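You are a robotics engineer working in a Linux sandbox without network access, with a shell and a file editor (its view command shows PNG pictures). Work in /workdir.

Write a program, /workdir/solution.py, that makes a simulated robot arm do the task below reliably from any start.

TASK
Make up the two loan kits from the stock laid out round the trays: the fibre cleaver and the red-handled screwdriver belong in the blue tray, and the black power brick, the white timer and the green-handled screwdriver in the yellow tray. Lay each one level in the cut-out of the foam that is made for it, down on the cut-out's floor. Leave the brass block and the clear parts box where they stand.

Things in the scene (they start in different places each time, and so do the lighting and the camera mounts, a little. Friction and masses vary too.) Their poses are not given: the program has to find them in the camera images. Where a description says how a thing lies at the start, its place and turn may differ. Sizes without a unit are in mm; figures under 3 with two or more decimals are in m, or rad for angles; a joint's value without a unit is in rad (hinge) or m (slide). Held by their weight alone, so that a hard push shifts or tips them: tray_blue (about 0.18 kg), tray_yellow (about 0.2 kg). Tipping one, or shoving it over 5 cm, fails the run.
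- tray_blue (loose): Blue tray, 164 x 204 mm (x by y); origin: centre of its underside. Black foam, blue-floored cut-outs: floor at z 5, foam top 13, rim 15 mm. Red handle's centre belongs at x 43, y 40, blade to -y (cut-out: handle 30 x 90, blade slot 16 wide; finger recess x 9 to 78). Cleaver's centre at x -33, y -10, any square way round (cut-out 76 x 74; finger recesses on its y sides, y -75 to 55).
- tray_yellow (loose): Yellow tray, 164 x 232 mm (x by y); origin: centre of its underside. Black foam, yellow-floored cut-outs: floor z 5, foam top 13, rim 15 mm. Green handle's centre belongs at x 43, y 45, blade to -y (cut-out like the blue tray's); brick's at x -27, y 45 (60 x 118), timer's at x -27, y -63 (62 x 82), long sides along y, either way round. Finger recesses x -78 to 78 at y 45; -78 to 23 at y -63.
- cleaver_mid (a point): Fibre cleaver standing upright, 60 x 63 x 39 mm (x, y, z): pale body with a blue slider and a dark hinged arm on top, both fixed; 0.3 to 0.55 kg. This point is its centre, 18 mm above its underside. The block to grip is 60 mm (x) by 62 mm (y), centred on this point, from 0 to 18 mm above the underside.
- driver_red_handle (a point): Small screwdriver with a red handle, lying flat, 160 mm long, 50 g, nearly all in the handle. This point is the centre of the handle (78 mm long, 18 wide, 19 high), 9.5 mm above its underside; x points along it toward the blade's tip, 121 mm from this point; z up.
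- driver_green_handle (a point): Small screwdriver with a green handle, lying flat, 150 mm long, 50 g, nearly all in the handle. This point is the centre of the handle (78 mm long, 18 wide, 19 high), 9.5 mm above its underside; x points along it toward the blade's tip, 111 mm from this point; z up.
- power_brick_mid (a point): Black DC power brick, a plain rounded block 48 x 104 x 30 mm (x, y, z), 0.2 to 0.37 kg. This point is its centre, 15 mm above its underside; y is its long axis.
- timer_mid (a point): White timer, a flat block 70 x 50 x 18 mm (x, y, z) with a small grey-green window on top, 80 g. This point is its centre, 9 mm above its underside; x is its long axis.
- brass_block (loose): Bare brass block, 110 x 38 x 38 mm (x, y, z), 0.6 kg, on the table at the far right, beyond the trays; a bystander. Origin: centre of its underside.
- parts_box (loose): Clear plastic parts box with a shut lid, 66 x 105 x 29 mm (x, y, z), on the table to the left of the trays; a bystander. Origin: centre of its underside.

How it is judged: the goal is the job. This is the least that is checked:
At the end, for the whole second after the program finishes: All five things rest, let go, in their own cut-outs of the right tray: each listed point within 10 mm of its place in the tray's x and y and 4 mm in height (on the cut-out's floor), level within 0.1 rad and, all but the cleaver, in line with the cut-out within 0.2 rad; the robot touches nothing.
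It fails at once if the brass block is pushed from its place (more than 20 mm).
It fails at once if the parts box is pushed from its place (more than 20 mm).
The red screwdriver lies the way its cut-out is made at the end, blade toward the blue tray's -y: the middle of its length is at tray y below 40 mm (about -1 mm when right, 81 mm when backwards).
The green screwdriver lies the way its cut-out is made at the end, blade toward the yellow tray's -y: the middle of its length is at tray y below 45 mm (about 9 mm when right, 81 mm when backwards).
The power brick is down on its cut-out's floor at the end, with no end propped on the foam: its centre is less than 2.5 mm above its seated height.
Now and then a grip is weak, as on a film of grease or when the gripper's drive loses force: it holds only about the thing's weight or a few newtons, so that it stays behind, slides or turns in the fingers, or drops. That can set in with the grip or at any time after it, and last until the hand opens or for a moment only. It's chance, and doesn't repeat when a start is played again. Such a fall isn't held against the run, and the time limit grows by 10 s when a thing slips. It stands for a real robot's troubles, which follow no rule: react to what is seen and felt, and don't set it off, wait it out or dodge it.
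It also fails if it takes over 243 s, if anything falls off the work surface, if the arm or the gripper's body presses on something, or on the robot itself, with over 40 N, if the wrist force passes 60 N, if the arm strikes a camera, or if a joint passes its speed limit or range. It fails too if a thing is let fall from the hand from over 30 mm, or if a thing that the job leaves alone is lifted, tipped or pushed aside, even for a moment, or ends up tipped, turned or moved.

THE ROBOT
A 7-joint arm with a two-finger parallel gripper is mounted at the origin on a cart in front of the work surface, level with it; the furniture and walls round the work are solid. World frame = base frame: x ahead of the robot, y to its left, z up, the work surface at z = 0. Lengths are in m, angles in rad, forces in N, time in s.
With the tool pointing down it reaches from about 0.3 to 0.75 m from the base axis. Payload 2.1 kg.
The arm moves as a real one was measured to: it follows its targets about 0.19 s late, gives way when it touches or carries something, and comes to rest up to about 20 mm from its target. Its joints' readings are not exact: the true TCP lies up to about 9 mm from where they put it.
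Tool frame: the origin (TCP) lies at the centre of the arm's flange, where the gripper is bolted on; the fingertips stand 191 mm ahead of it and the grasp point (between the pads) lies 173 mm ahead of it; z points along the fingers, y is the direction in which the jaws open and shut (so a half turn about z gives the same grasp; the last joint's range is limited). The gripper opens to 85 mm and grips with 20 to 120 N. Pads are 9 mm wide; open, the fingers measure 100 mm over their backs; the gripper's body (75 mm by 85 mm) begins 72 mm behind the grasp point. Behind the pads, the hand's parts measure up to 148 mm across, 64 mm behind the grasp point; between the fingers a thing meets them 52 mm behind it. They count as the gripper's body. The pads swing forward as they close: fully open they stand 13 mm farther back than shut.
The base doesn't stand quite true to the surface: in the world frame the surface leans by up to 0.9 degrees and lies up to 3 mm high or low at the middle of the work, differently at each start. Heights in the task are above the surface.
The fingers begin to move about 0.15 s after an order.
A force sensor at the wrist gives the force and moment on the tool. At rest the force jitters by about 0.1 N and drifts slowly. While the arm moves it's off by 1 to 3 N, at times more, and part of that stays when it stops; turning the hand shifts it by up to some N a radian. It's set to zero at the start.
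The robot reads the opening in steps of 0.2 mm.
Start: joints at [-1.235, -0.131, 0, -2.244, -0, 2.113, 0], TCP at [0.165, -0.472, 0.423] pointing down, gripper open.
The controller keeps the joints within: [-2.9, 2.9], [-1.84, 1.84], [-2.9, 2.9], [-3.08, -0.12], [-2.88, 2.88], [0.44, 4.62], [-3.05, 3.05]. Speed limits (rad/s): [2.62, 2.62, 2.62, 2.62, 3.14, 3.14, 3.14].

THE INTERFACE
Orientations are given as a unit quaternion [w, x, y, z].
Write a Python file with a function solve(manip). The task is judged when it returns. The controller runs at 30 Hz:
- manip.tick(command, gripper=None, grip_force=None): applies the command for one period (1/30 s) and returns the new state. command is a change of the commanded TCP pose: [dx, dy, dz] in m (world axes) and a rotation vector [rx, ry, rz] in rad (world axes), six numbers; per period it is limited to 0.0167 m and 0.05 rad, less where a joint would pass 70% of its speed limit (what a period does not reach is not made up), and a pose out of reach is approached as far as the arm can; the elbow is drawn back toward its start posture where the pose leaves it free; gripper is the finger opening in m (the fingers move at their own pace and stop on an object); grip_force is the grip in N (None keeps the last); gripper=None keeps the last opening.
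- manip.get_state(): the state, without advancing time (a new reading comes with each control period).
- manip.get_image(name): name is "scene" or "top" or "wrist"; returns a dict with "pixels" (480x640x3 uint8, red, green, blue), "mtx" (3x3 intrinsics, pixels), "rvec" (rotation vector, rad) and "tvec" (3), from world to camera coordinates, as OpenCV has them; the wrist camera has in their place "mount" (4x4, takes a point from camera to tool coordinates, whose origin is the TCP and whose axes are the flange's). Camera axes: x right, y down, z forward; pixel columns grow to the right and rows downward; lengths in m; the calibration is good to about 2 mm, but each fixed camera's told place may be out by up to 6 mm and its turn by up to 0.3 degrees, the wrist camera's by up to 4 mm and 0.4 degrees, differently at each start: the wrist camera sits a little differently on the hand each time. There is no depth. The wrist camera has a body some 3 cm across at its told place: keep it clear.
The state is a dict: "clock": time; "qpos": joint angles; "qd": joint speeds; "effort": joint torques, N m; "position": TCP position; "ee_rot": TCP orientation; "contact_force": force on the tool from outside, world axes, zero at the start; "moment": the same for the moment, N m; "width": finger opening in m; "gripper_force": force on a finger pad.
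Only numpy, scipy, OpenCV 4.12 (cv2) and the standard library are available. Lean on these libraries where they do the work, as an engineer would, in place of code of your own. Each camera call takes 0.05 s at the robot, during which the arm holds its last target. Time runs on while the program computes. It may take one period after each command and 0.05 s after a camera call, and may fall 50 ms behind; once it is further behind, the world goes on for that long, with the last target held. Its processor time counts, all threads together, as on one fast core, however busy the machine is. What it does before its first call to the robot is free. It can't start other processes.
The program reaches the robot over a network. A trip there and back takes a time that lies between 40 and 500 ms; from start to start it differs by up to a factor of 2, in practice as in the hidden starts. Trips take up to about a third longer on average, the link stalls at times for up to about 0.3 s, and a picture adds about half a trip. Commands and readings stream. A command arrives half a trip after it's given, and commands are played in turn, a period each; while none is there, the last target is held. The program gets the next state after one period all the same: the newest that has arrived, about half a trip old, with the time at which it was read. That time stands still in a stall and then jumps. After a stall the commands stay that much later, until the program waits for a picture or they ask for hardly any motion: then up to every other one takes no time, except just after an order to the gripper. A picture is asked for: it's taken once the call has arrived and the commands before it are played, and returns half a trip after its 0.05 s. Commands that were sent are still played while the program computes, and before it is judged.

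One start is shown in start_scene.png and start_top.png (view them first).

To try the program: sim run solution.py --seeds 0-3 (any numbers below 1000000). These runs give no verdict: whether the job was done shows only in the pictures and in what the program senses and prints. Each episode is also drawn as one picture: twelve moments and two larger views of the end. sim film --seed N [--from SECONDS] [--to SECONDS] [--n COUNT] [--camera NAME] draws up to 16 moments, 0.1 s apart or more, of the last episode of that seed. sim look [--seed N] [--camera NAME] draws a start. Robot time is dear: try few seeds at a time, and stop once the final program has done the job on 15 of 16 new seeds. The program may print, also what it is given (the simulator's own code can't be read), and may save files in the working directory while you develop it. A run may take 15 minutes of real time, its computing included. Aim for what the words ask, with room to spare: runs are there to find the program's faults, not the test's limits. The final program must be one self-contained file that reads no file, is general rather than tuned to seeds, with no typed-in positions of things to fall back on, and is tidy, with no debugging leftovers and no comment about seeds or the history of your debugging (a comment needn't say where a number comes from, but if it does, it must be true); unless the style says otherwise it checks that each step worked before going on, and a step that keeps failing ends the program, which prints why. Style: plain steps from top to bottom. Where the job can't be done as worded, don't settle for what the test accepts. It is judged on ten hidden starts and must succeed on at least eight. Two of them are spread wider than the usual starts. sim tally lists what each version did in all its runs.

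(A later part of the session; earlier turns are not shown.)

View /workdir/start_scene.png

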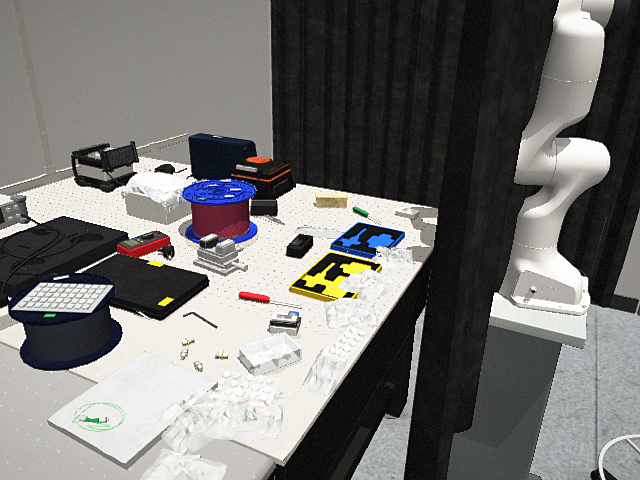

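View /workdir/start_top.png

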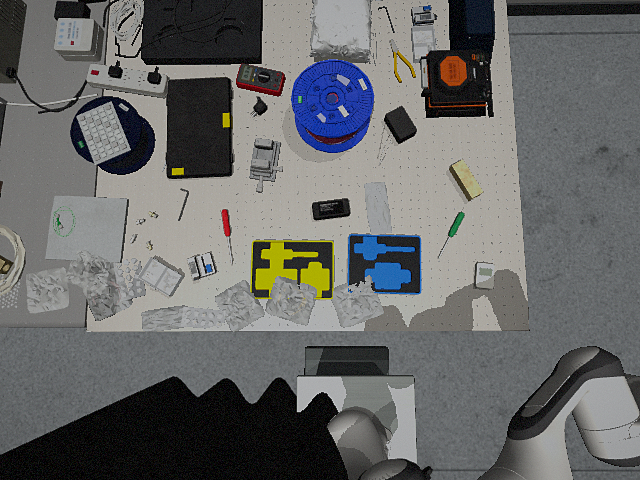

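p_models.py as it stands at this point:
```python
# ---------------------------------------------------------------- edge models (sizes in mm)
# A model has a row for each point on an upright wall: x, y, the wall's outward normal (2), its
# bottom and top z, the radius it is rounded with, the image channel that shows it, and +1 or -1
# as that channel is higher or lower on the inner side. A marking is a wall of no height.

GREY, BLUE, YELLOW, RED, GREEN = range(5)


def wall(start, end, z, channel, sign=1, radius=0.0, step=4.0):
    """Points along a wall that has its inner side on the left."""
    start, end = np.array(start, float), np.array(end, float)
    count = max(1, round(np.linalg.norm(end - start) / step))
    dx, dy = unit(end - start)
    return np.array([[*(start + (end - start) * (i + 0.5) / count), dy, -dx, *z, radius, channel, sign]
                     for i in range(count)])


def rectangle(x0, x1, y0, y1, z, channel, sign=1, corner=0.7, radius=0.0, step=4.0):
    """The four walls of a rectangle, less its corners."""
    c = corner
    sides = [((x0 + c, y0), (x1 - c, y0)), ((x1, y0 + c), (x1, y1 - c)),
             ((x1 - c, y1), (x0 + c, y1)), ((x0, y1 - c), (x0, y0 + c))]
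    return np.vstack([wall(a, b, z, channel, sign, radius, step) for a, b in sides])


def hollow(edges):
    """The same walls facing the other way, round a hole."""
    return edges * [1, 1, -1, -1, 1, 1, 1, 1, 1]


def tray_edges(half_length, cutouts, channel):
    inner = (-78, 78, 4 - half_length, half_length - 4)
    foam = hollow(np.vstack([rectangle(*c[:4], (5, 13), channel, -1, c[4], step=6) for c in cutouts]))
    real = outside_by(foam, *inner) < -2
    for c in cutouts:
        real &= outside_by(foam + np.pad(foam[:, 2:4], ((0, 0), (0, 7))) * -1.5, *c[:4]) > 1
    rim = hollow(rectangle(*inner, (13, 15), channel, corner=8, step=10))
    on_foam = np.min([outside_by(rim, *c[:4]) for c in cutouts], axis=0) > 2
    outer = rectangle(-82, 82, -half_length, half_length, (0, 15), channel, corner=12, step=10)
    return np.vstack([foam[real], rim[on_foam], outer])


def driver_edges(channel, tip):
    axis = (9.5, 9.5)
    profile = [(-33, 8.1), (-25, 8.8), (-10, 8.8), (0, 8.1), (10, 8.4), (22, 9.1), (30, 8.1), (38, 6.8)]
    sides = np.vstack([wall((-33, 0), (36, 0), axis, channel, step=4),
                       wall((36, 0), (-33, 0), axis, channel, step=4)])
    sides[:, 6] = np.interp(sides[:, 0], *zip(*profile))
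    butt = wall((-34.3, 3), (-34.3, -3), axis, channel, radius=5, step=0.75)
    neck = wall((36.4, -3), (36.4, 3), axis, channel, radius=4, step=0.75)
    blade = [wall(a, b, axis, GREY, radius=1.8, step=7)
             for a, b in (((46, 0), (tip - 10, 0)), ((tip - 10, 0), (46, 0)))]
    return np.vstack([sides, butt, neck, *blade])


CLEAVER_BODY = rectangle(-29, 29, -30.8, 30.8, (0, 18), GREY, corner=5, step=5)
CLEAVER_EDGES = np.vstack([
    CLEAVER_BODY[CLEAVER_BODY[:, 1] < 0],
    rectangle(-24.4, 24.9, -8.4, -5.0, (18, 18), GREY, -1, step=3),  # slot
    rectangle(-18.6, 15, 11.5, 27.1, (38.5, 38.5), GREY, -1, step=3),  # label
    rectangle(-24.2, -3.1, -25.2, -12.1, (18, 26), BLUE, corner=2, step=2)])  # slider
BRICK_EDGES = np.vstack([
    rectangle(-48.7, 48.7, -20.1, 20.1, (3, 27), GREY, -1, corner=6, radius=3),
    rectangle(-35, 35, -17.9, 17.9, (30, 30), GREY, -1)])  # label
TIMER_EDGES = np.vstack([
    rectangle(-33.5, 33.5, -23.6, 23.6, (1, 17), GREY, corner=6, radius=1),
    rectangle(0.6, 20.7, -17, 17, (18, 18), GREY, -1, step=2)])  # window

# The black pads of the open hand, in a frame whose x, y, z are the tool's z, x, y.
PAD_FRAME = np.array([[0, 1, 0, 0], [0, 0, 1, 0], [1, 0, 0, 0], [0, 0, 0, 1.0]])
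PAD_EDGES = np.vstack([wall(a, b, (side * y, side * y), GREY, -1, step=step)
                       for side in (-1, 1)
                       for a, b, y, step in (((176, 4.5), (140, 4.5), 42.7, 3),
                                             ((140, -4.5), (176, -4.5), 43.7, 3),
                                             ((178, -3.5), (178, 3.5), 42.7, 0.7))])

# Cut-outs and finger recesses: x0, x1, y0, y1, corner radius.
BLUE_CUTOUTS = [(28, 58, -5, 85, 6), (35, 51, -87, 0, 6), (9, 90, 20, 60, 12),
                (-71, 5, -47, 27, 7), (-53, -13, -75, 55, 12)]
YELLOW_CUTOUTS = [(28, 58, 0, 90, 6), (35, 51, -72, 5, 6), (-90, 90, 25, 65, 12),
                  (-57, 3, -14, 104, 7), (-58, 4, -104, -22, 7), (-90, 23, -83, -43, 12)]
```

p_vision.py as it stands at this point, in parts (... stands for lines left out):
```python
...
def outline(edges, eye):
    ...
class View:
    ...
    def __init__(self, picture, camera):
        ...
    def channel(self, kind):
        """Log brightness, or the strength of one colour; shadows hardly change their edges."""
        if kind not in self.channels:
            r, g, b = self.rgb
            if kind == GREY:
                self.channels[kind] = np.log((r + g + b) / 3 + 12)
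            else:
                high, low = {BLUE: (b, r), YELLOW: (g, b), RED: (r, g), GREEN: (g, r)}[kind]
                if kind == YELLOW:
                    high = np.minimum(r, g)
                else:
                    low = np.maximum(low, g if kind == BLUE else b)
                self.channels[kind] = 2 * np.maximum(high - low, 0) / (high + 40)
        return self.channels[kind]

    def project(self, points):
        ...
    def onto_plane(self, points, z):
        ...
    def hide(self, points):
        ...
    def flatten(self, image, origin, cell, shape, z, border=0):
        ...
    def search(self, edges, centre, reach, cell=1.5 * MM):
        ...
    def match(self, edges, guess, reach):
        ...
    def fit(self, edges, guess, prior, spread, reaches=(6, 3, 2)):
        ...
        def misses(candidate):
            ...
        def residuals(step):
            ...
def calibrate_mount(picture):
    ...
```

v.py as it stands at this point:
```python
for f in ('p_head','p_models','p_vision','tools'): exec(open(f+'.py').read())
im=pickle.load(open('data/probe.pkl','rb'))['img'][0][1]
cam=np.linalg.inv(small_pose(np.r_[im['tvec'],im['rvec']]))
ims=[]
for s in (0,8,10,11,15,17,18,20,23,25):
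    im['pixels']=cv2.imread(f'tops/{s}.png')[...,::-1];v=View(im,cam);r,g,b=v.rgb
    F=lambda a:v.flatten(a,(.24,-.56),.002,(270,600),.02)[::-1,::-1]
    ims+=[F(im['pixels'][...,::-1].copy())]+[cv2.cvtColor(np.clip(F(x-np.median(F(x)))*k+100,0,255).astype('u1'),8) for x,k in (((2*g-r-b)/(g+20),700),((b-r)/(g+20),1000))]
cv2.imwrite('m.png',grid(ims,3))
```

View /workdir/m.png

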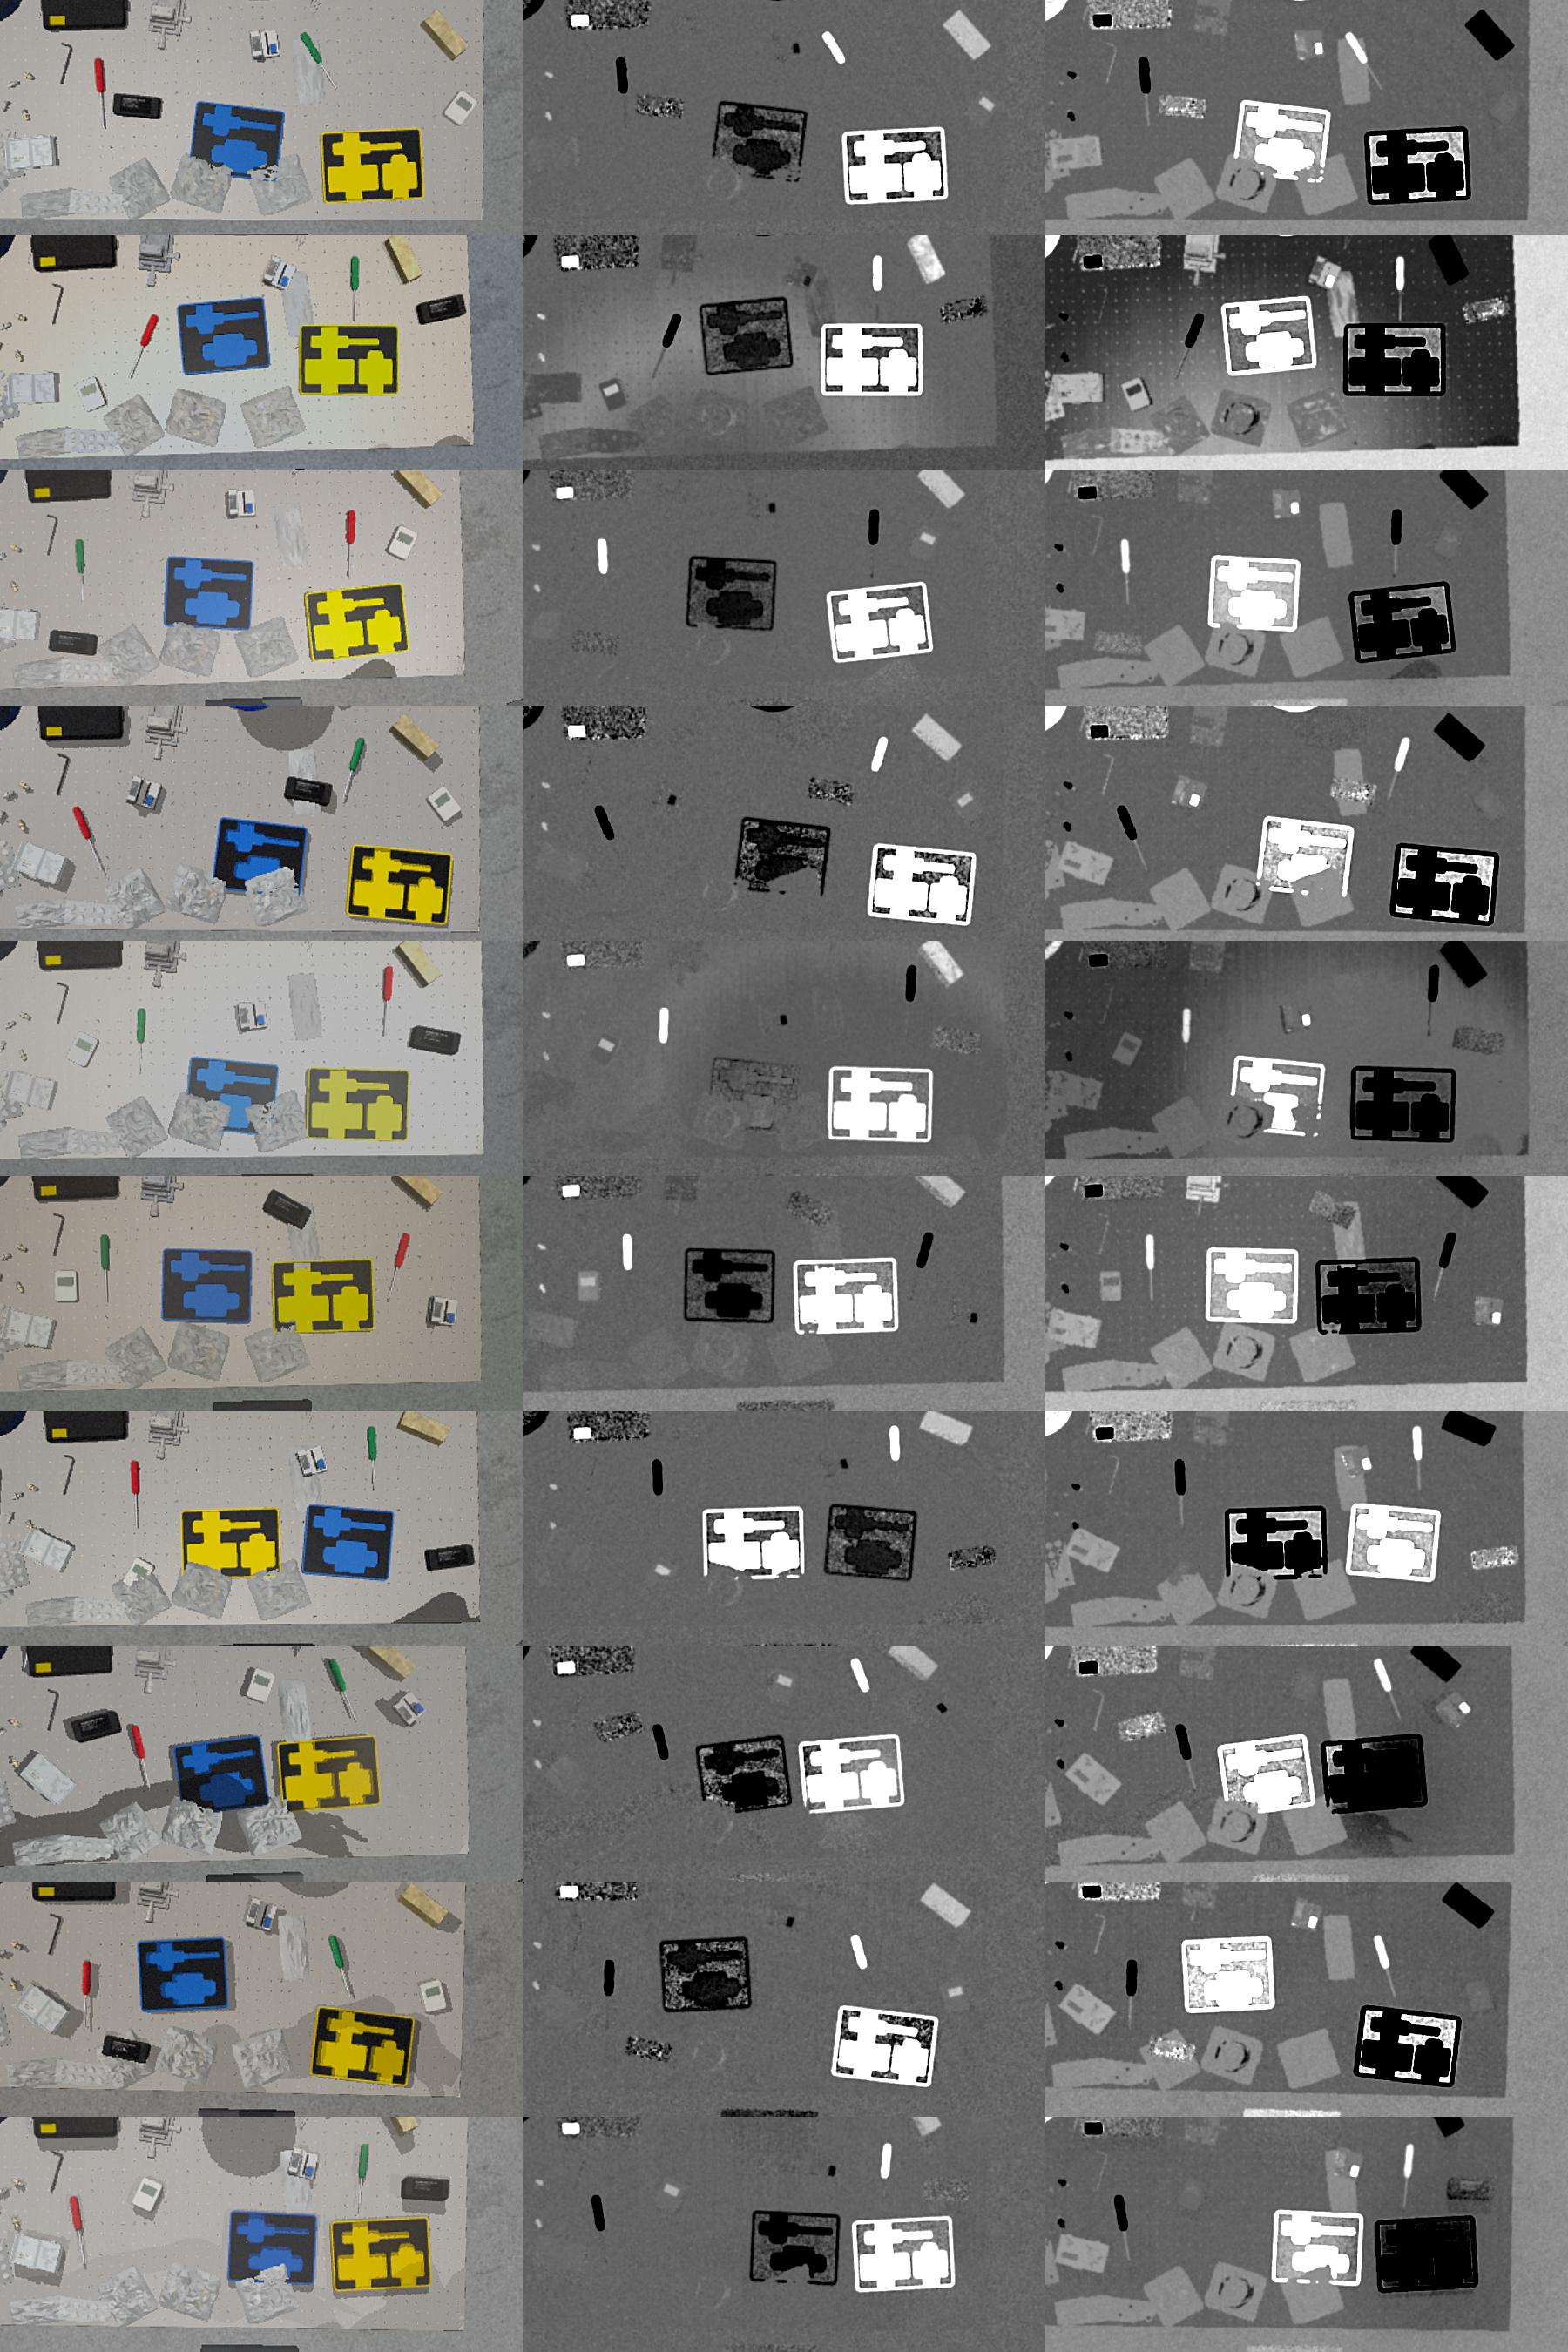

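```bash
cd /workdir; python3 - <<'E'
s=open('p_models.py').read()
s=s.replace("GREY, BLUE, YELLOW, RED, GREEN = range(5)","GREY, BLUE, YELLOW, RED, GREEN, GREENISH, BLUISH = range(7)")
s=s.replace("""    rectangle(0.6, 20.7, -17, 17, (18, 18), GREY, -1, step=2)])  # window
""","""    rectangle(0.6, 20.7, -17, 17, (18, 18), GREY, -1, step=3),  # window
    rectangle(0.6, 20.7, -17, 17, (18, 18), GREENISH, step=3)])
""")
s+='''@dataclass(eq=False)
class Thing:
    name: str
    edges: np.ndarray
    box: tuple  # x0, x1, y0, y1, z0, z1
    blob: tuple  # how the top camera spots it: channel, sign, size
    cutouts: list = None  # a tray's
    tray: "Thing" = None  # for stock: where it belongs,
    slot: tuple = None  # its x, y in that tray,
    turns: int = 2  # and how many ways round it fits there, counted from its x along the tray's -y
    pose: np.ndarray = None

    def corners(self, at=None):
        return apply(self.pose if at is None else at, corners(*self.box) * MM)

    def gap(self, points):
        """How far points lie from the thing's footprint."""
        return outside_by(apply(np.linalg.inv(self.pose), points) / MM, *self.box[:4]) * MM


def make_things():
    """Trays, stock and bystanders."""
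    blue = Thing("blue tray", tray_edges(102, BLUE_CUTOUTS, BLUE), (-82, 82, -102, 102, 0, 15),
                 (BLUE, 1, 170), BLUE_CUTOUTS)
    yellow = Thing("yellow tray", tray_edges(116, YELLOW_CUTOUTS, YELLOW), (-82, 82, -116, 116, 0, 15),
                   (YELLOW, 1, 170), YELLOW_CUTOUTS)
    stock = [
        Thing("red screwdriver", driver_edges(RED, 121), (-39, 121, -9, 9, 0, 19), (RED, 1, 50),
              tray=blue, slot=(43, 40), turns=1),
        Thing("green screwdriver", driver_edges(GREEN, 111), (-39, 111, -9, 9, 0, 19), (GREEN, 1, 50),
              tray=yellow, slot=(43, 45), turns=1),
        Thing("power brick", BRICK_EDGES, (-52, 52, -24, 24, 0, 30), (GREY, -1, 60),
              tray=yellow, slot=(-27, 45)),
        Thing("cleaver", CLEAVER_EDGES, (-31, 31, -31, 31, 0, 39), (BLUE, 1, 16),
              tray=blue, slot=(-33, -10), turns=4),
        Thing("timer", TIMER_EDGES, (-35, 35, -25, 25, 0, 18), (GREENISH, 1, 20),
              tray=yellow, slot=(-27, -63))]
    bystanders = [
        Thing("brass block", rectangle(-55, 55, -19, 19, (0, 38), YELLOW), (-55, 55, -19, 19, 0, 38),
              (YELLOW, 1, 60)),
        Thing("parts box", rectangle(-52, 52, -33, 33, (0, 29), BLUISH), (-53, 53, -33, 33, 0, 29),
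              (BLUISH, 1, 70))]
    return [blue, yellow], stock, bystanders


'''
open('p_models.py','w').write(s)
s=open('p_vision.py').read()
a=s.index('            if kind == GREY:');b=s.index('        return self.channels[kind]')
s=s[:a]+'''            if kind == GREY:
                image = np.log((r + g + b) / 3 + 12)
            elif kind == GREENISH:
                image = 4 * (2 * g - r - b) / (g + 60)
            elif kind == BLUISH:
                image = 6 * (b - r) / (g + 60)
            else:
                high, low = {BLUE: (b, cv2.max(r, g)), YELLOW: (cv2.min(r, g), b),
                             RED: (r, cv2.max(g, b)), GREEN: (g, cv2.max(r, b))}[kind]
                image = 2 * np.maximum(high - low, 0) / (high + 40)
            self.channels[kind] = image
'''+s[b:]
s+='''def spot(view, thing, others):
    """Look for a thing all over the work area, clear of the others: its pose and a score."""
    cell, origin, shape = 2 * MM, np.array([0.26, -0.62]), (260, 650)
    kind, sign, size = thing.blob
    flat = sign * view.flatten(view.channel(kind), origin, cell, shape, thing.box[5] * MM)
    taken = np.zeros(shape, np.uint8)
    for other in others:
        cells = (view.onto_plane(other.corners(), thing.box[5] * MM)[:, :2] - origin) / cell
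        cv2.fillConvexPoly(taken, cv2.convexHull(cells[:, ::-1].astype(np.int32)), 1)
    flat[cv2.dilate(taken, np.ones((7, 7))) > 0] = np.median(flat)
    n = int(size * MM / cell)
    blobs = cv2.blur(flat, (n, n)) - cv2.blur(flat, (2 * n, 2 * n))
    found = []
    for _ in range(2 if thing.cutouts else 6):
        column, row = cv2.minMaxLoc(blobs)[3]
        cv2.circle(blobs, (column, row), max(n, 12), -9.0, -1)
        centre = np.r_[origin + cell * np.array([row, column]), 0]
        found.append(view.search(thing.edges, centre, 0.07 if thing.cutouts else 0.036, cell))
        if found[-1][1] > 0.65:
            break
    return max(found, key=lambda candidate: candidate[1])


'''
open('p_vision.py','w').write(s)
E
cat > t4.py <<'E'
for f in ('p_head','p_models','p_vision','tools'): exec(open(f+'.py').read())
import time,sys
np.set_printoptions(precision=2)
im=pickle.load(open('data/probe.pkl','rb'))['img'][0][1]
cam=np.linalg.inv(small_pose(np.r_[im['tvec'],im['rvec']]))
ims=[];A=[]
for s in range(int(sys.argv[1]),int(sys.argv[2])):
    im['pixels']=cv2.imread(f'tops/{s}.png')[...,::-1];t=time.time();v=View(im,cam)
    tr,st,by=make_things();done=[];sc=[];img=im['pixels'][...,::-1].copy()
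    for th in tr+by[:1]+st+by[1:]:
        th.pose,x=spot(v,th,done);done.append(th);sc.append(x)
        c=v.project(th.corners()[[1,3,7,5]]);cv2.polylines(img,[c.round().astype('i4')],True,(255,0,255),1)
        cv2.putText(img,th.name[0],tuple(v.project(th.pose[:3,3]).astype(int)+8),0,.4,(0,0,0))
    cv2.putText(img,str(s),(110,160),0,.6,(0,0,255),2)
    print(s,np.array(sc),np.array([yaw_of(t.pose) for t in tr+st]),round(time.time()-t,1));A.append(sc);ims.append(img[135:335,100:540])
print(np.min(A,0))
cv2.imwrite('m.png',grid(ims[:40],4));cv2.imwrite('m2.png',grid(ims[40:],4))
E
python3 t4.py 0 60
```

View /workdir/m.png

```text
0 [0.59 0.86 0.65 0.73 0.63 0.76 0.56 0.51 0.53] [-0.13  0.05 -3.07 -2.57 -1.67  0.15 -0.62] 2.1
1 [0.72 0.81 0.63 0.71 0.68 0.78 0.51 0.54 0.48] [ 0.1  -0.07  2.78  2.89 -1.32  0.15 -0.55] 1.6
2 [0.55 0.76 0.65 0.71 0.7  0.76 0.49 0.51 0.34] [-0.1   0.14 -2.99 -3.14  1.48 -0.13  0.08] 1.8
3 [0.61 0.81 0.65 0.68 0.65 0.75 0.52 0.48 0.53] [ 0.03 -0.07  2.97 -2.9   1.69 -0.13 -0.55] 1.7
4 [0.72 0.84 0.64 0.67 0.67 0.8  0.54 0.31 0.58] [ 0.    0.11  2.74 -3.1   1.62  0.29  0.01] 1.6
5 [0.58 0.52 0.58 0.68 0.61 0.78 0.52 0.42 0.5 ] [-0.03 -0.1  -2.77  2.76 -1.74 -0.48  0.29] 2.3
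6 [0.65 0.72 0.52 0.69 0.56 0.62 0.5  0.43 0.31] [0.07 0.05 2.89 3.09 1.13 0.43 0.01] 2.1
7 [0.73 0.62 0.64 0.72 0.66 0.79 0.55 0.49 0.34] [-0.03  0.11 -2.81  3.09  1.83  0.01 -0.48] 1.8
8 [0.67 0.78 0.6  0.7  0.64 0.76 0.51 0.44 0.53] [ 0.1  -0.01  2.74 -3.14  1.76 -0.34  0.29] 1.9
9 [0.66 0.6  0.6  0.7  0.64 0.8  0.55 0.44 0.35] [ 0.07  0.08 -2.84  2.89 -1.53 -0.69 -0.34] 2.1
10 [0.57 0.71 0.64 0.7  0.61 0.58 0.54 0.49 0.49] [-0.07  0.11  3.12 -3.1  -1.67  0.01 -0.41] 2.2
11 [0.56 0.86 0.65 0.72 0.69 0.75 0.55 0.32 0.57] [-0.1  -0.1  -2.77  2.84 -1.74 -0.34  0.01] 1.7
12 [0.53 0.72 0.62 0.64 0.61 0.8  0.51 0.48 0.34] [-0.1  -0.13 -2.84 -3.06  1.27 -0.41  0.29] 2.4
13 [0.66 0.84 0.6  0.7  0.61 0.66 0.57 0.51 0.54] [-0.03 -0.1  -2.84 -3.1   1.62 -0.2  -0.2 ] 1.9
14 [0.64 0.85 0.67 0.73 0.63 0.78 0.58 0.5  0.32] [ 0.13  0.08 -3.14  2.89  1.9   0.22  0.29] 2.0
15 [0.49 0.8  0.5  0.7  0.56 0.62 0.49 0.43 0.27] [-0.1  -0.01  3.08  3.09  1.34  0.15 -0.48] 2.2
16 [0.66 0.71 0.62 0.7  0.63 0.78 0.5  0.42 0.34] [-0.03  0.08  3.08  2.93 -0.97  0.08  0.5 ] 1.9
17 [0.71 0.81 0.58 0.67 0.64 0.61 0.54 0.49 0.51] [-0.03  0.02  2.89 -3.1  -2.09 -0.13 -0.06] 2.1
18 [0.62 0.64 0.6  0.73 0.63 0.73 0.54 0.45 0.56] [-0.1   0.02 -3.1  -3.1   1.69  0.29 -0.48] 2.3
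19 [0.59 0.5  0.62 0.7  0.6  0.7  0.5  0.48 0.56] [-0.07  0.02  3.   -2.57  1.76 -0.2  -0.48] 2.4
20 [0.63 0.73 0.57 0.74 0.6  0.76 0.51 0.58 0.62] [ 0.13  0.08 -2.88 -2.73  1.83  0.71 -0.27] 2.1
21 [0.51 0.71 0.61 0.72 0.51 0.62 0.5  0.48 0.39] [-0.1  -0.13 -3.1   2.89 -1.6   0.43  0.01] 2.3
22 [0.57 0.63 0.61 0.7  0.61 0.76 0.52 0.32 0.5 ] [-0.1   0.08 -2.69 -2.94  1.48  0.29  0.01] 2.4
23 [0.65 0.68 0.61 0.72 0.7  0.73 0.57 0.57 0.62] [ 0.03 -0.13  3.08 -2.85 -1.81 -0.27  0.29] 1.7
24 [0.75 0.84 0.59 0.7  0.59 0.79 0.48 0.44 0.33] [ 0.   -0.04 -2.77 -2.85  1.27  0.57  0.01] 2.0
25 [0.55 0.69 0.58 0.71 0.59 0.61 0.54 0.58 0.57] [-0.03  0.05 -2.99  3.05  1.48 -0.27 -0.48] 2.3
26 [0.46 0.76 0.59 0.7  0.59 0.66 0.53 0.51 0.37] [-0.03 -0.07 -2.92  2.93 -1.53  0.85 -0.83] 2.1
27 [0.59 0.76 0.62 0.67 0.64 0.77 0.53 0.48 0.33] [-0.07 -0.1  -3.1   2.8   2.04  0.01  0.29] 2.2
28 [0.73 0.83 0.63 0.65 0.65 0.79 0.53 0.48 0.36] [-0.1   0.14 -2.81 -2.85  1.27  0.08 -0.27] 2.3
29 [0.68 0.71 0.64 0.7  0.62 0.79 0.54 0.32 0.53] [-0.03  0.02 -3.14 -3.06  1.9   0.43  0.01] 1.9
30 [0.5  0.7  0.61 0.73 0.61 0.71 0.52 0.55 0.56] [ 0.03 -0.1   2.82  3.01  1.62  0.22 -0.27] 2.1
31 [0.64 0.54 0.57 0.65 0.64 0.78 0.55 0.46 0.62] [ 0.   -0.1  -2.51 -2.65 -1.53  0.29  0.5 ] 2.3
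32 [0.59 0.73 0.62 0.68 0.6  0.8  0.48 0.41 0.32] [ 0.1   0.02  2.71 -2.9   1.55  0.57  0.29] 2.1
33 [0.71 0.74 0.64 0.69 0.63 0.74 0.52 0.31 0.35] [-0.07  0.02  3.08 -2.9   2.18 -0.2   0.01] 2.0
34 [0.74 0.77 0.55 0.64 0.61 0.6  0.56 0.46 0.29] [ 0.03  0.05  3.   -2.9   1.62  0.01 -0.55] 2.4
35 [0.67 0.63 0.57 0.62 0.6  0.6  0.55 0.51 0.59] [-0.1  -0.07  2.74 -3.1  -1.6   0.43  0.01] 2.6
36 [0.67 0.77 0.58 0.7  0.57 0.66 0.49 0.5  0.35] [ 0.    0.02  2.93 -3.1   1.62  0.5  -0.55] 1.9
37 [0.57 0.64 0.64 0.71 0.61 0.77 0.54 0.51 0.36] [ 0.03 -0.1   2.59  2.93 -1.81 -0.41 -0.06] 2.3
38 [0.55 0.8  0.59 0.65 0.62 0.65 0.53 0.49 0.32] [ 0.03 -0.01 -3.1   3.01 -1.32  0.29  0.22] 2.3
39 [0.74 0.55 0.18 0.67 0.6  0.77 0.48 0.48 0.34] [-0.03 -0.04 -2.88  2.8   1.69 -0.06  0.64] 2.1
40 [0.72 0.8  0.58 0.68 0.63 0.66 0.53 0.55 0.34] [-0.13 -0.07 -3.1   2.89 -1.67 -0.06 -0.76] 1.9
41 [0.5  0.85 0.56 0.66 0.61 0.61 0.59 0.48 0.51] [ 0.07  0.02 -3.1   2.97  1.76  0.01 -0.48] 2.4
42 [0.51 0.77 0.55 0.68 0.59 0.6  0.49 0.45 0.27] [ 0.03  0.05 -3.14 -3.1   1.69  0.29  0.57] 2.6
43 [0.52 0.75 0.64 0.68 0.65 0.77 0.53 0.46 0.72] [ 0.1  -0.04  2.67 -3.02  1.55 -0.34 -0.13] 2.1
44 [0.57 0.7  0.65 0.75 0.68 0.76 0.54 0.47 0.61] [ 0.13 -0.01 -3.14 -3.1  -1.18  0.5  -0.41] 1.9
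45 [0.51 0.81 0.63 0.69 0.63 0.75 0.58 0.32 0.57] [-0.03  0.05 -2.66  2.8  -1.39  0.57  0.01] 2.3
46 [0.75 0.58 0.6  0.66 0.64 0.58 0.54 0.48 0.33] [ 0.    0.02  2.82  3.01 -1.74 -0.13 -0.2 ] 2.5
47 [0.59 0.87 0.66 0.72 0.64 0.77 0.56 0.51 0.37] [-0.03  0.02  2.63 -2.9  -1.6   0.36  0.22] 2.0
48 [0.61 0.74 0.6  0.7  0.6  0.78 0.52 0.32 0.62] [ 0.07 -0.01  3.08 -2.94  1.34  0.29  0.01] 2.1
49 [0.67 0.6  0.59 0.69 0.61 0.62 0.53 0.5  0.3 ] [-0.03 -0.1   2.86  2.6  -1.11  0.15 -0.2 ] 2.4
50 [0.67 0.77 0.64 0.7  0.65 0.78 0.53 0.54 0.55] [ 0.1  -0.01  3.08 -2.94 -1.53 -0.27 -0.27] 1.9
51 [0.66 0.87 0.64 0.72 0.62 0.8  0.59 0.47 0.35] [-0.1   0.05  2.82  3.05 -1.81 -0.55  0.5 ] 1.9
52 [0.64 0.63 0.63 0.68 0.65 0.75 0.56 0.43 0.62] [ 0.03  0.02 -2.96 -3.02  1.69 -0.55  0.01] 2.3
53 [0.72 0.6  0.64 0.71 0.64 0.76 0.53 0.56 0.34] [-0.1   0.05 -3.07  2.84 -1.81  0.5   0.01] 2.2
54 [0.58 0.63 0.52 0.68 0.57 0.61 0.52 0.44 0.3 ] [ 0.03 -0.1   3.12  2.56  2.18 -0.34  0.08] 2.6
55 [0.68 0.83 0.61 0.69 0.63 0.74 0.58 0.5  0.39] [ 0.13 -0.07  2.74  3.05 -1.6   0.01  0.29] 2.0
56 [0.64 0.7  0.64 0.73 0.67 0.79 0.53 0.53 0.51] [ 0.07 -0.01 -3.07 -2.61 -1.53  0.5  -0.27] 1.8
57 [0.67 0.83 0.66 0.67 0.64 0.77 0.53 0.31 0.4 ] [-0.03  0.05 -2.99 -2.85  1.34  0.57  0.01] 1.8
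58 [0.66 0.71 0.56 0.67 0.62 0.6  0.5  0.51 0.52] [-0.07  0.05  3.08  2.89  1.48  0.08  0.29] 2.1
59 [0.54 0.77 0.62 0.67 0.62 0.8  0.51 0.44 0.3 ] [-0.07  0.11 -2.88 -2.65  1.55  0.57  0.57] 2.1
[0.46 0.5  0.18 0.62 0.51 0.58 0.48 0.31 0.27]
```

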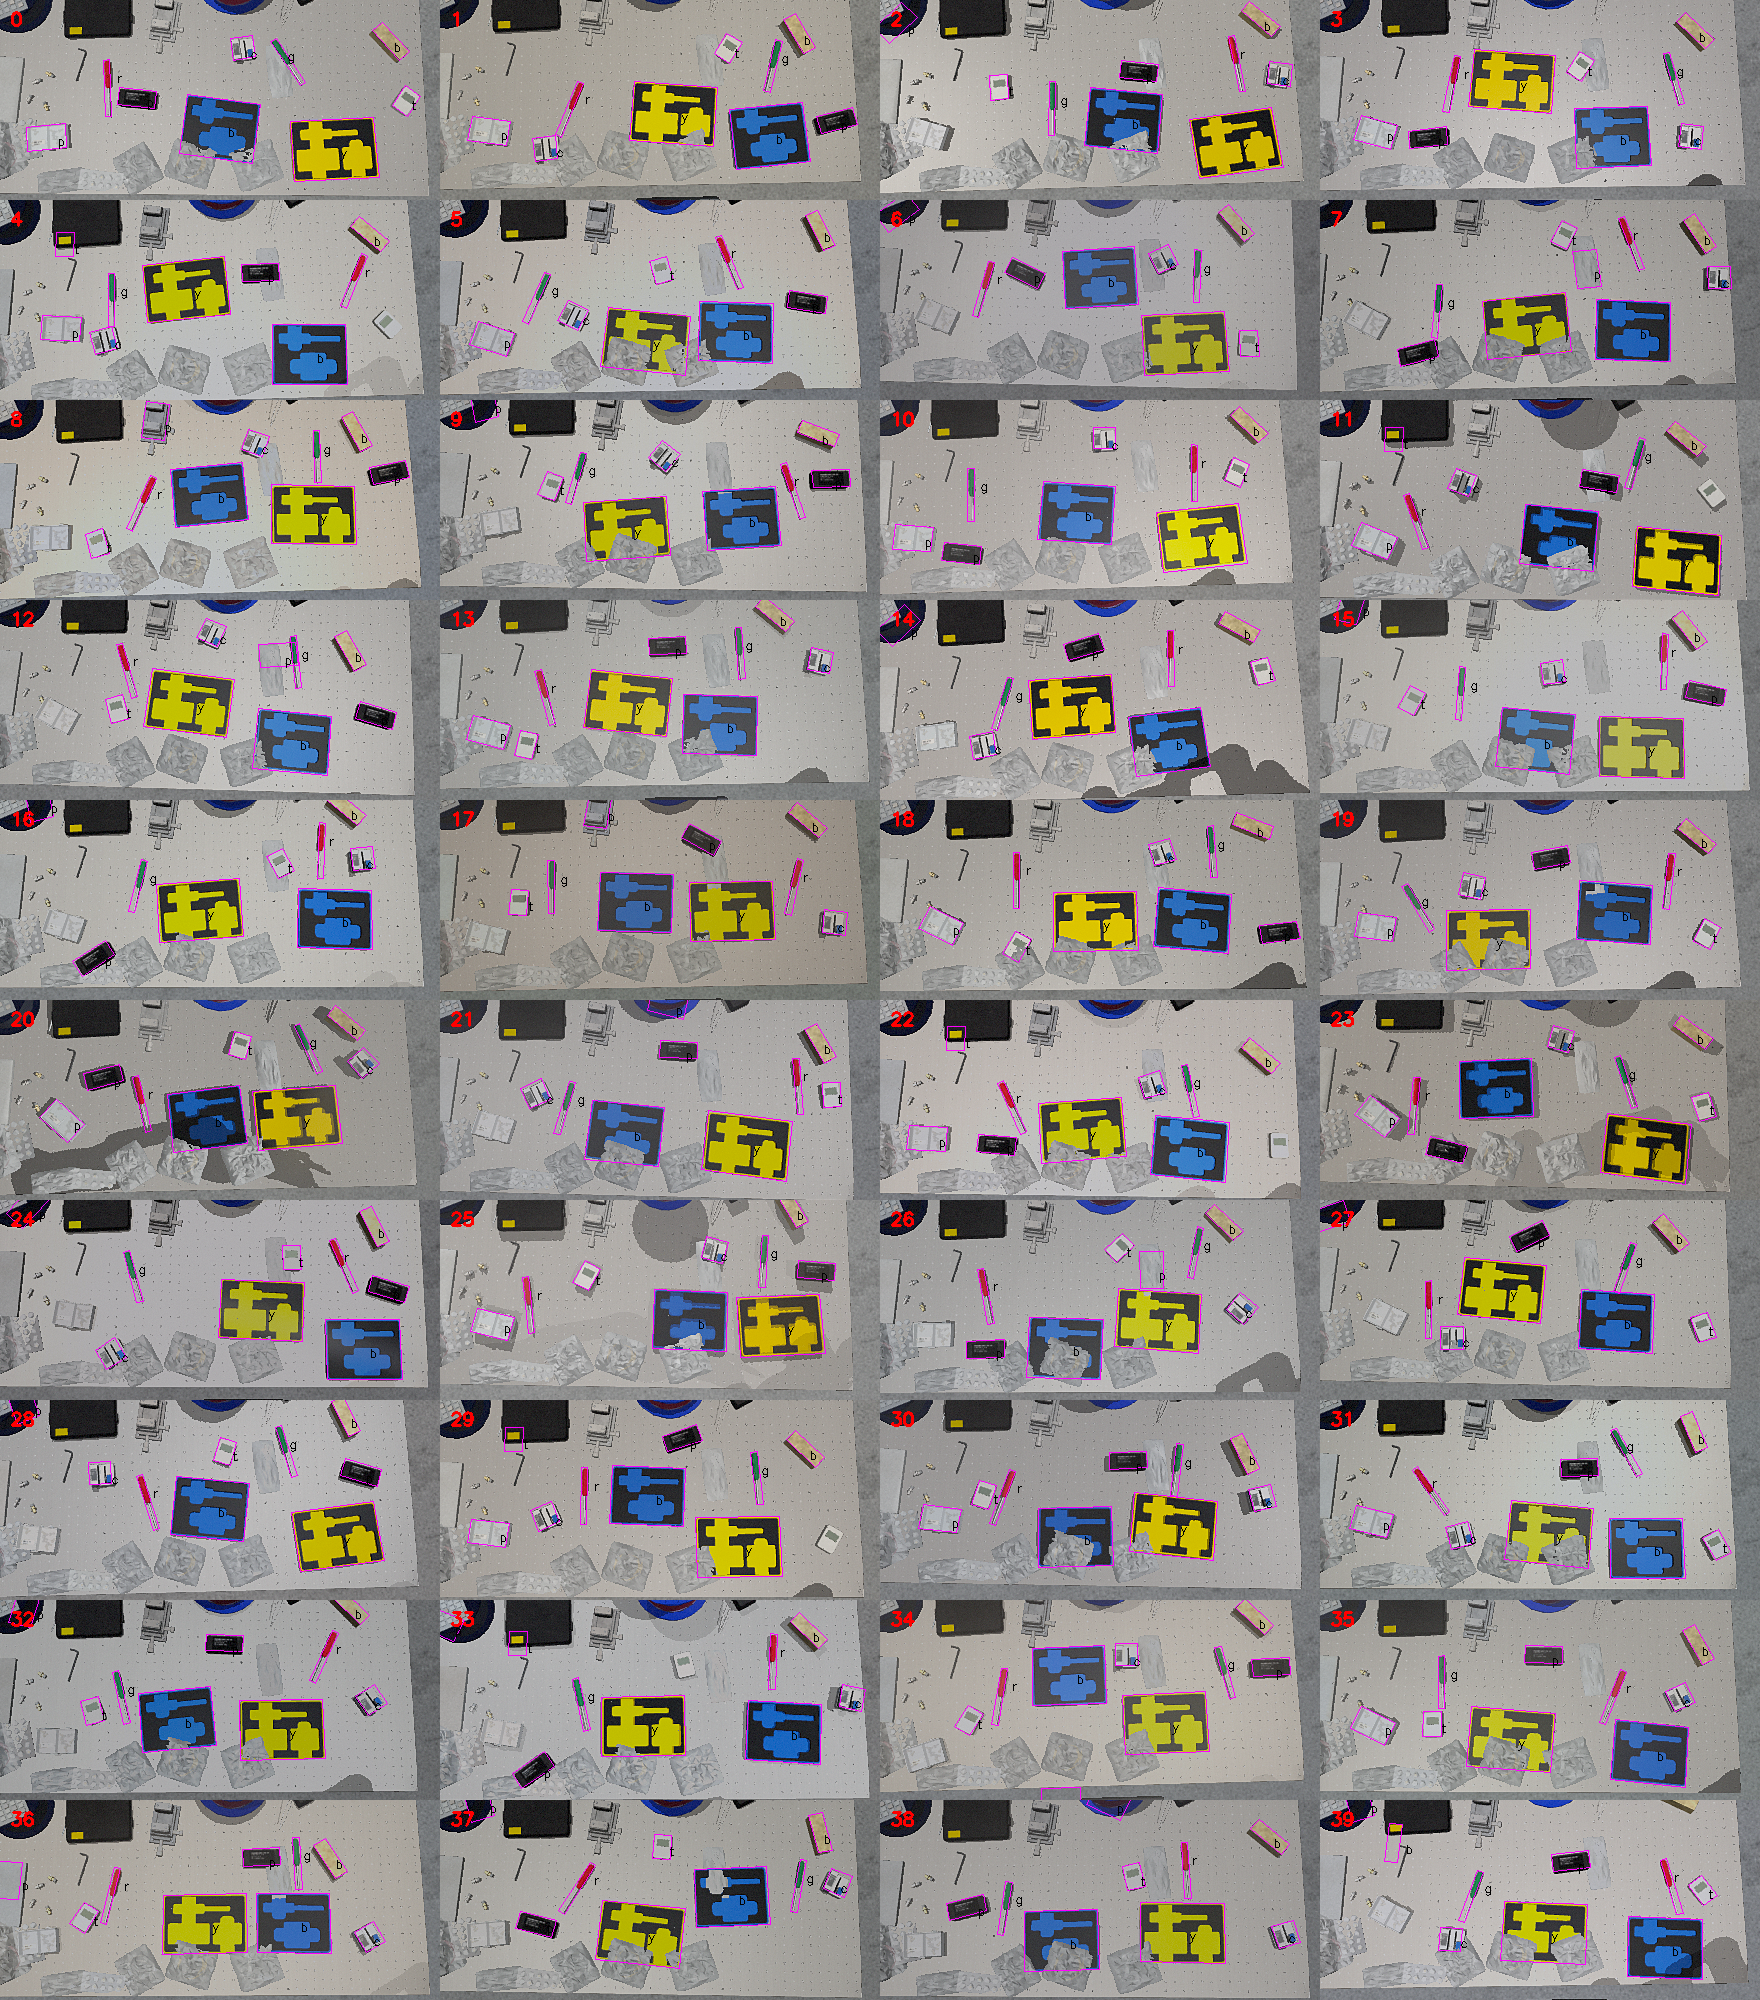

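```bash
cd /workdir; python3 - <<'E'
s=open('p_vision.py').read()
s=s.replace("""    flat[cv2.dilate(taken""","""    if kind in (GREENISH, BLUISH):  # a faint tint counts only on pale surfaces
        high, low = np.max(view.rgb, axis=0), np.min(view.rgb, axis=0)
        strong = (low < 0.75 * high) | (high < 0.45 * np.median(high))
        taken |= view.flatten(strong.astype(np.uint8), origin, cell, shape, thing.box[5] * MM)
    flat[cv2.dilate(taken""").replace("(260, 650)","(275, 650)").replace("else 6):","else 8):").replace("> 0.65:","> 0.55:")
open('p_vision.py','w').write(s)
E
for s in $(seq 60 99); do f=$(sim look --seed $s --camera top | awk '{print $2}'); mv $f tops/$s.png; done
python3 t4.py 0 60 | awk '{print $1,$2,$3,$4,$5,$6,$7,$8,$9,$10,$NF}' | column -c 200;python3 t4.py 60 100 | awk '{print $1,$2,$3,$4,$5,$6,$7,$8,$9,$10,$NF}' 2>/dev/null| column -c 200
```

View /workdir/m.png

```text
bash: column: command not found
bash: column: command not found
Traceback (most recent call last):
  File "/workdir/t4.py", line 17, in <module>
    cv2.imwrite('m.png',grid(ims[:40],4));cv2.imwrite('m2.png',grid(ims[40:],4))
                                                               ~~~~^^^^^^^^^^^^
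  File "<string>", line 18, in grid
ValueError: need at least one array to concatenate
```

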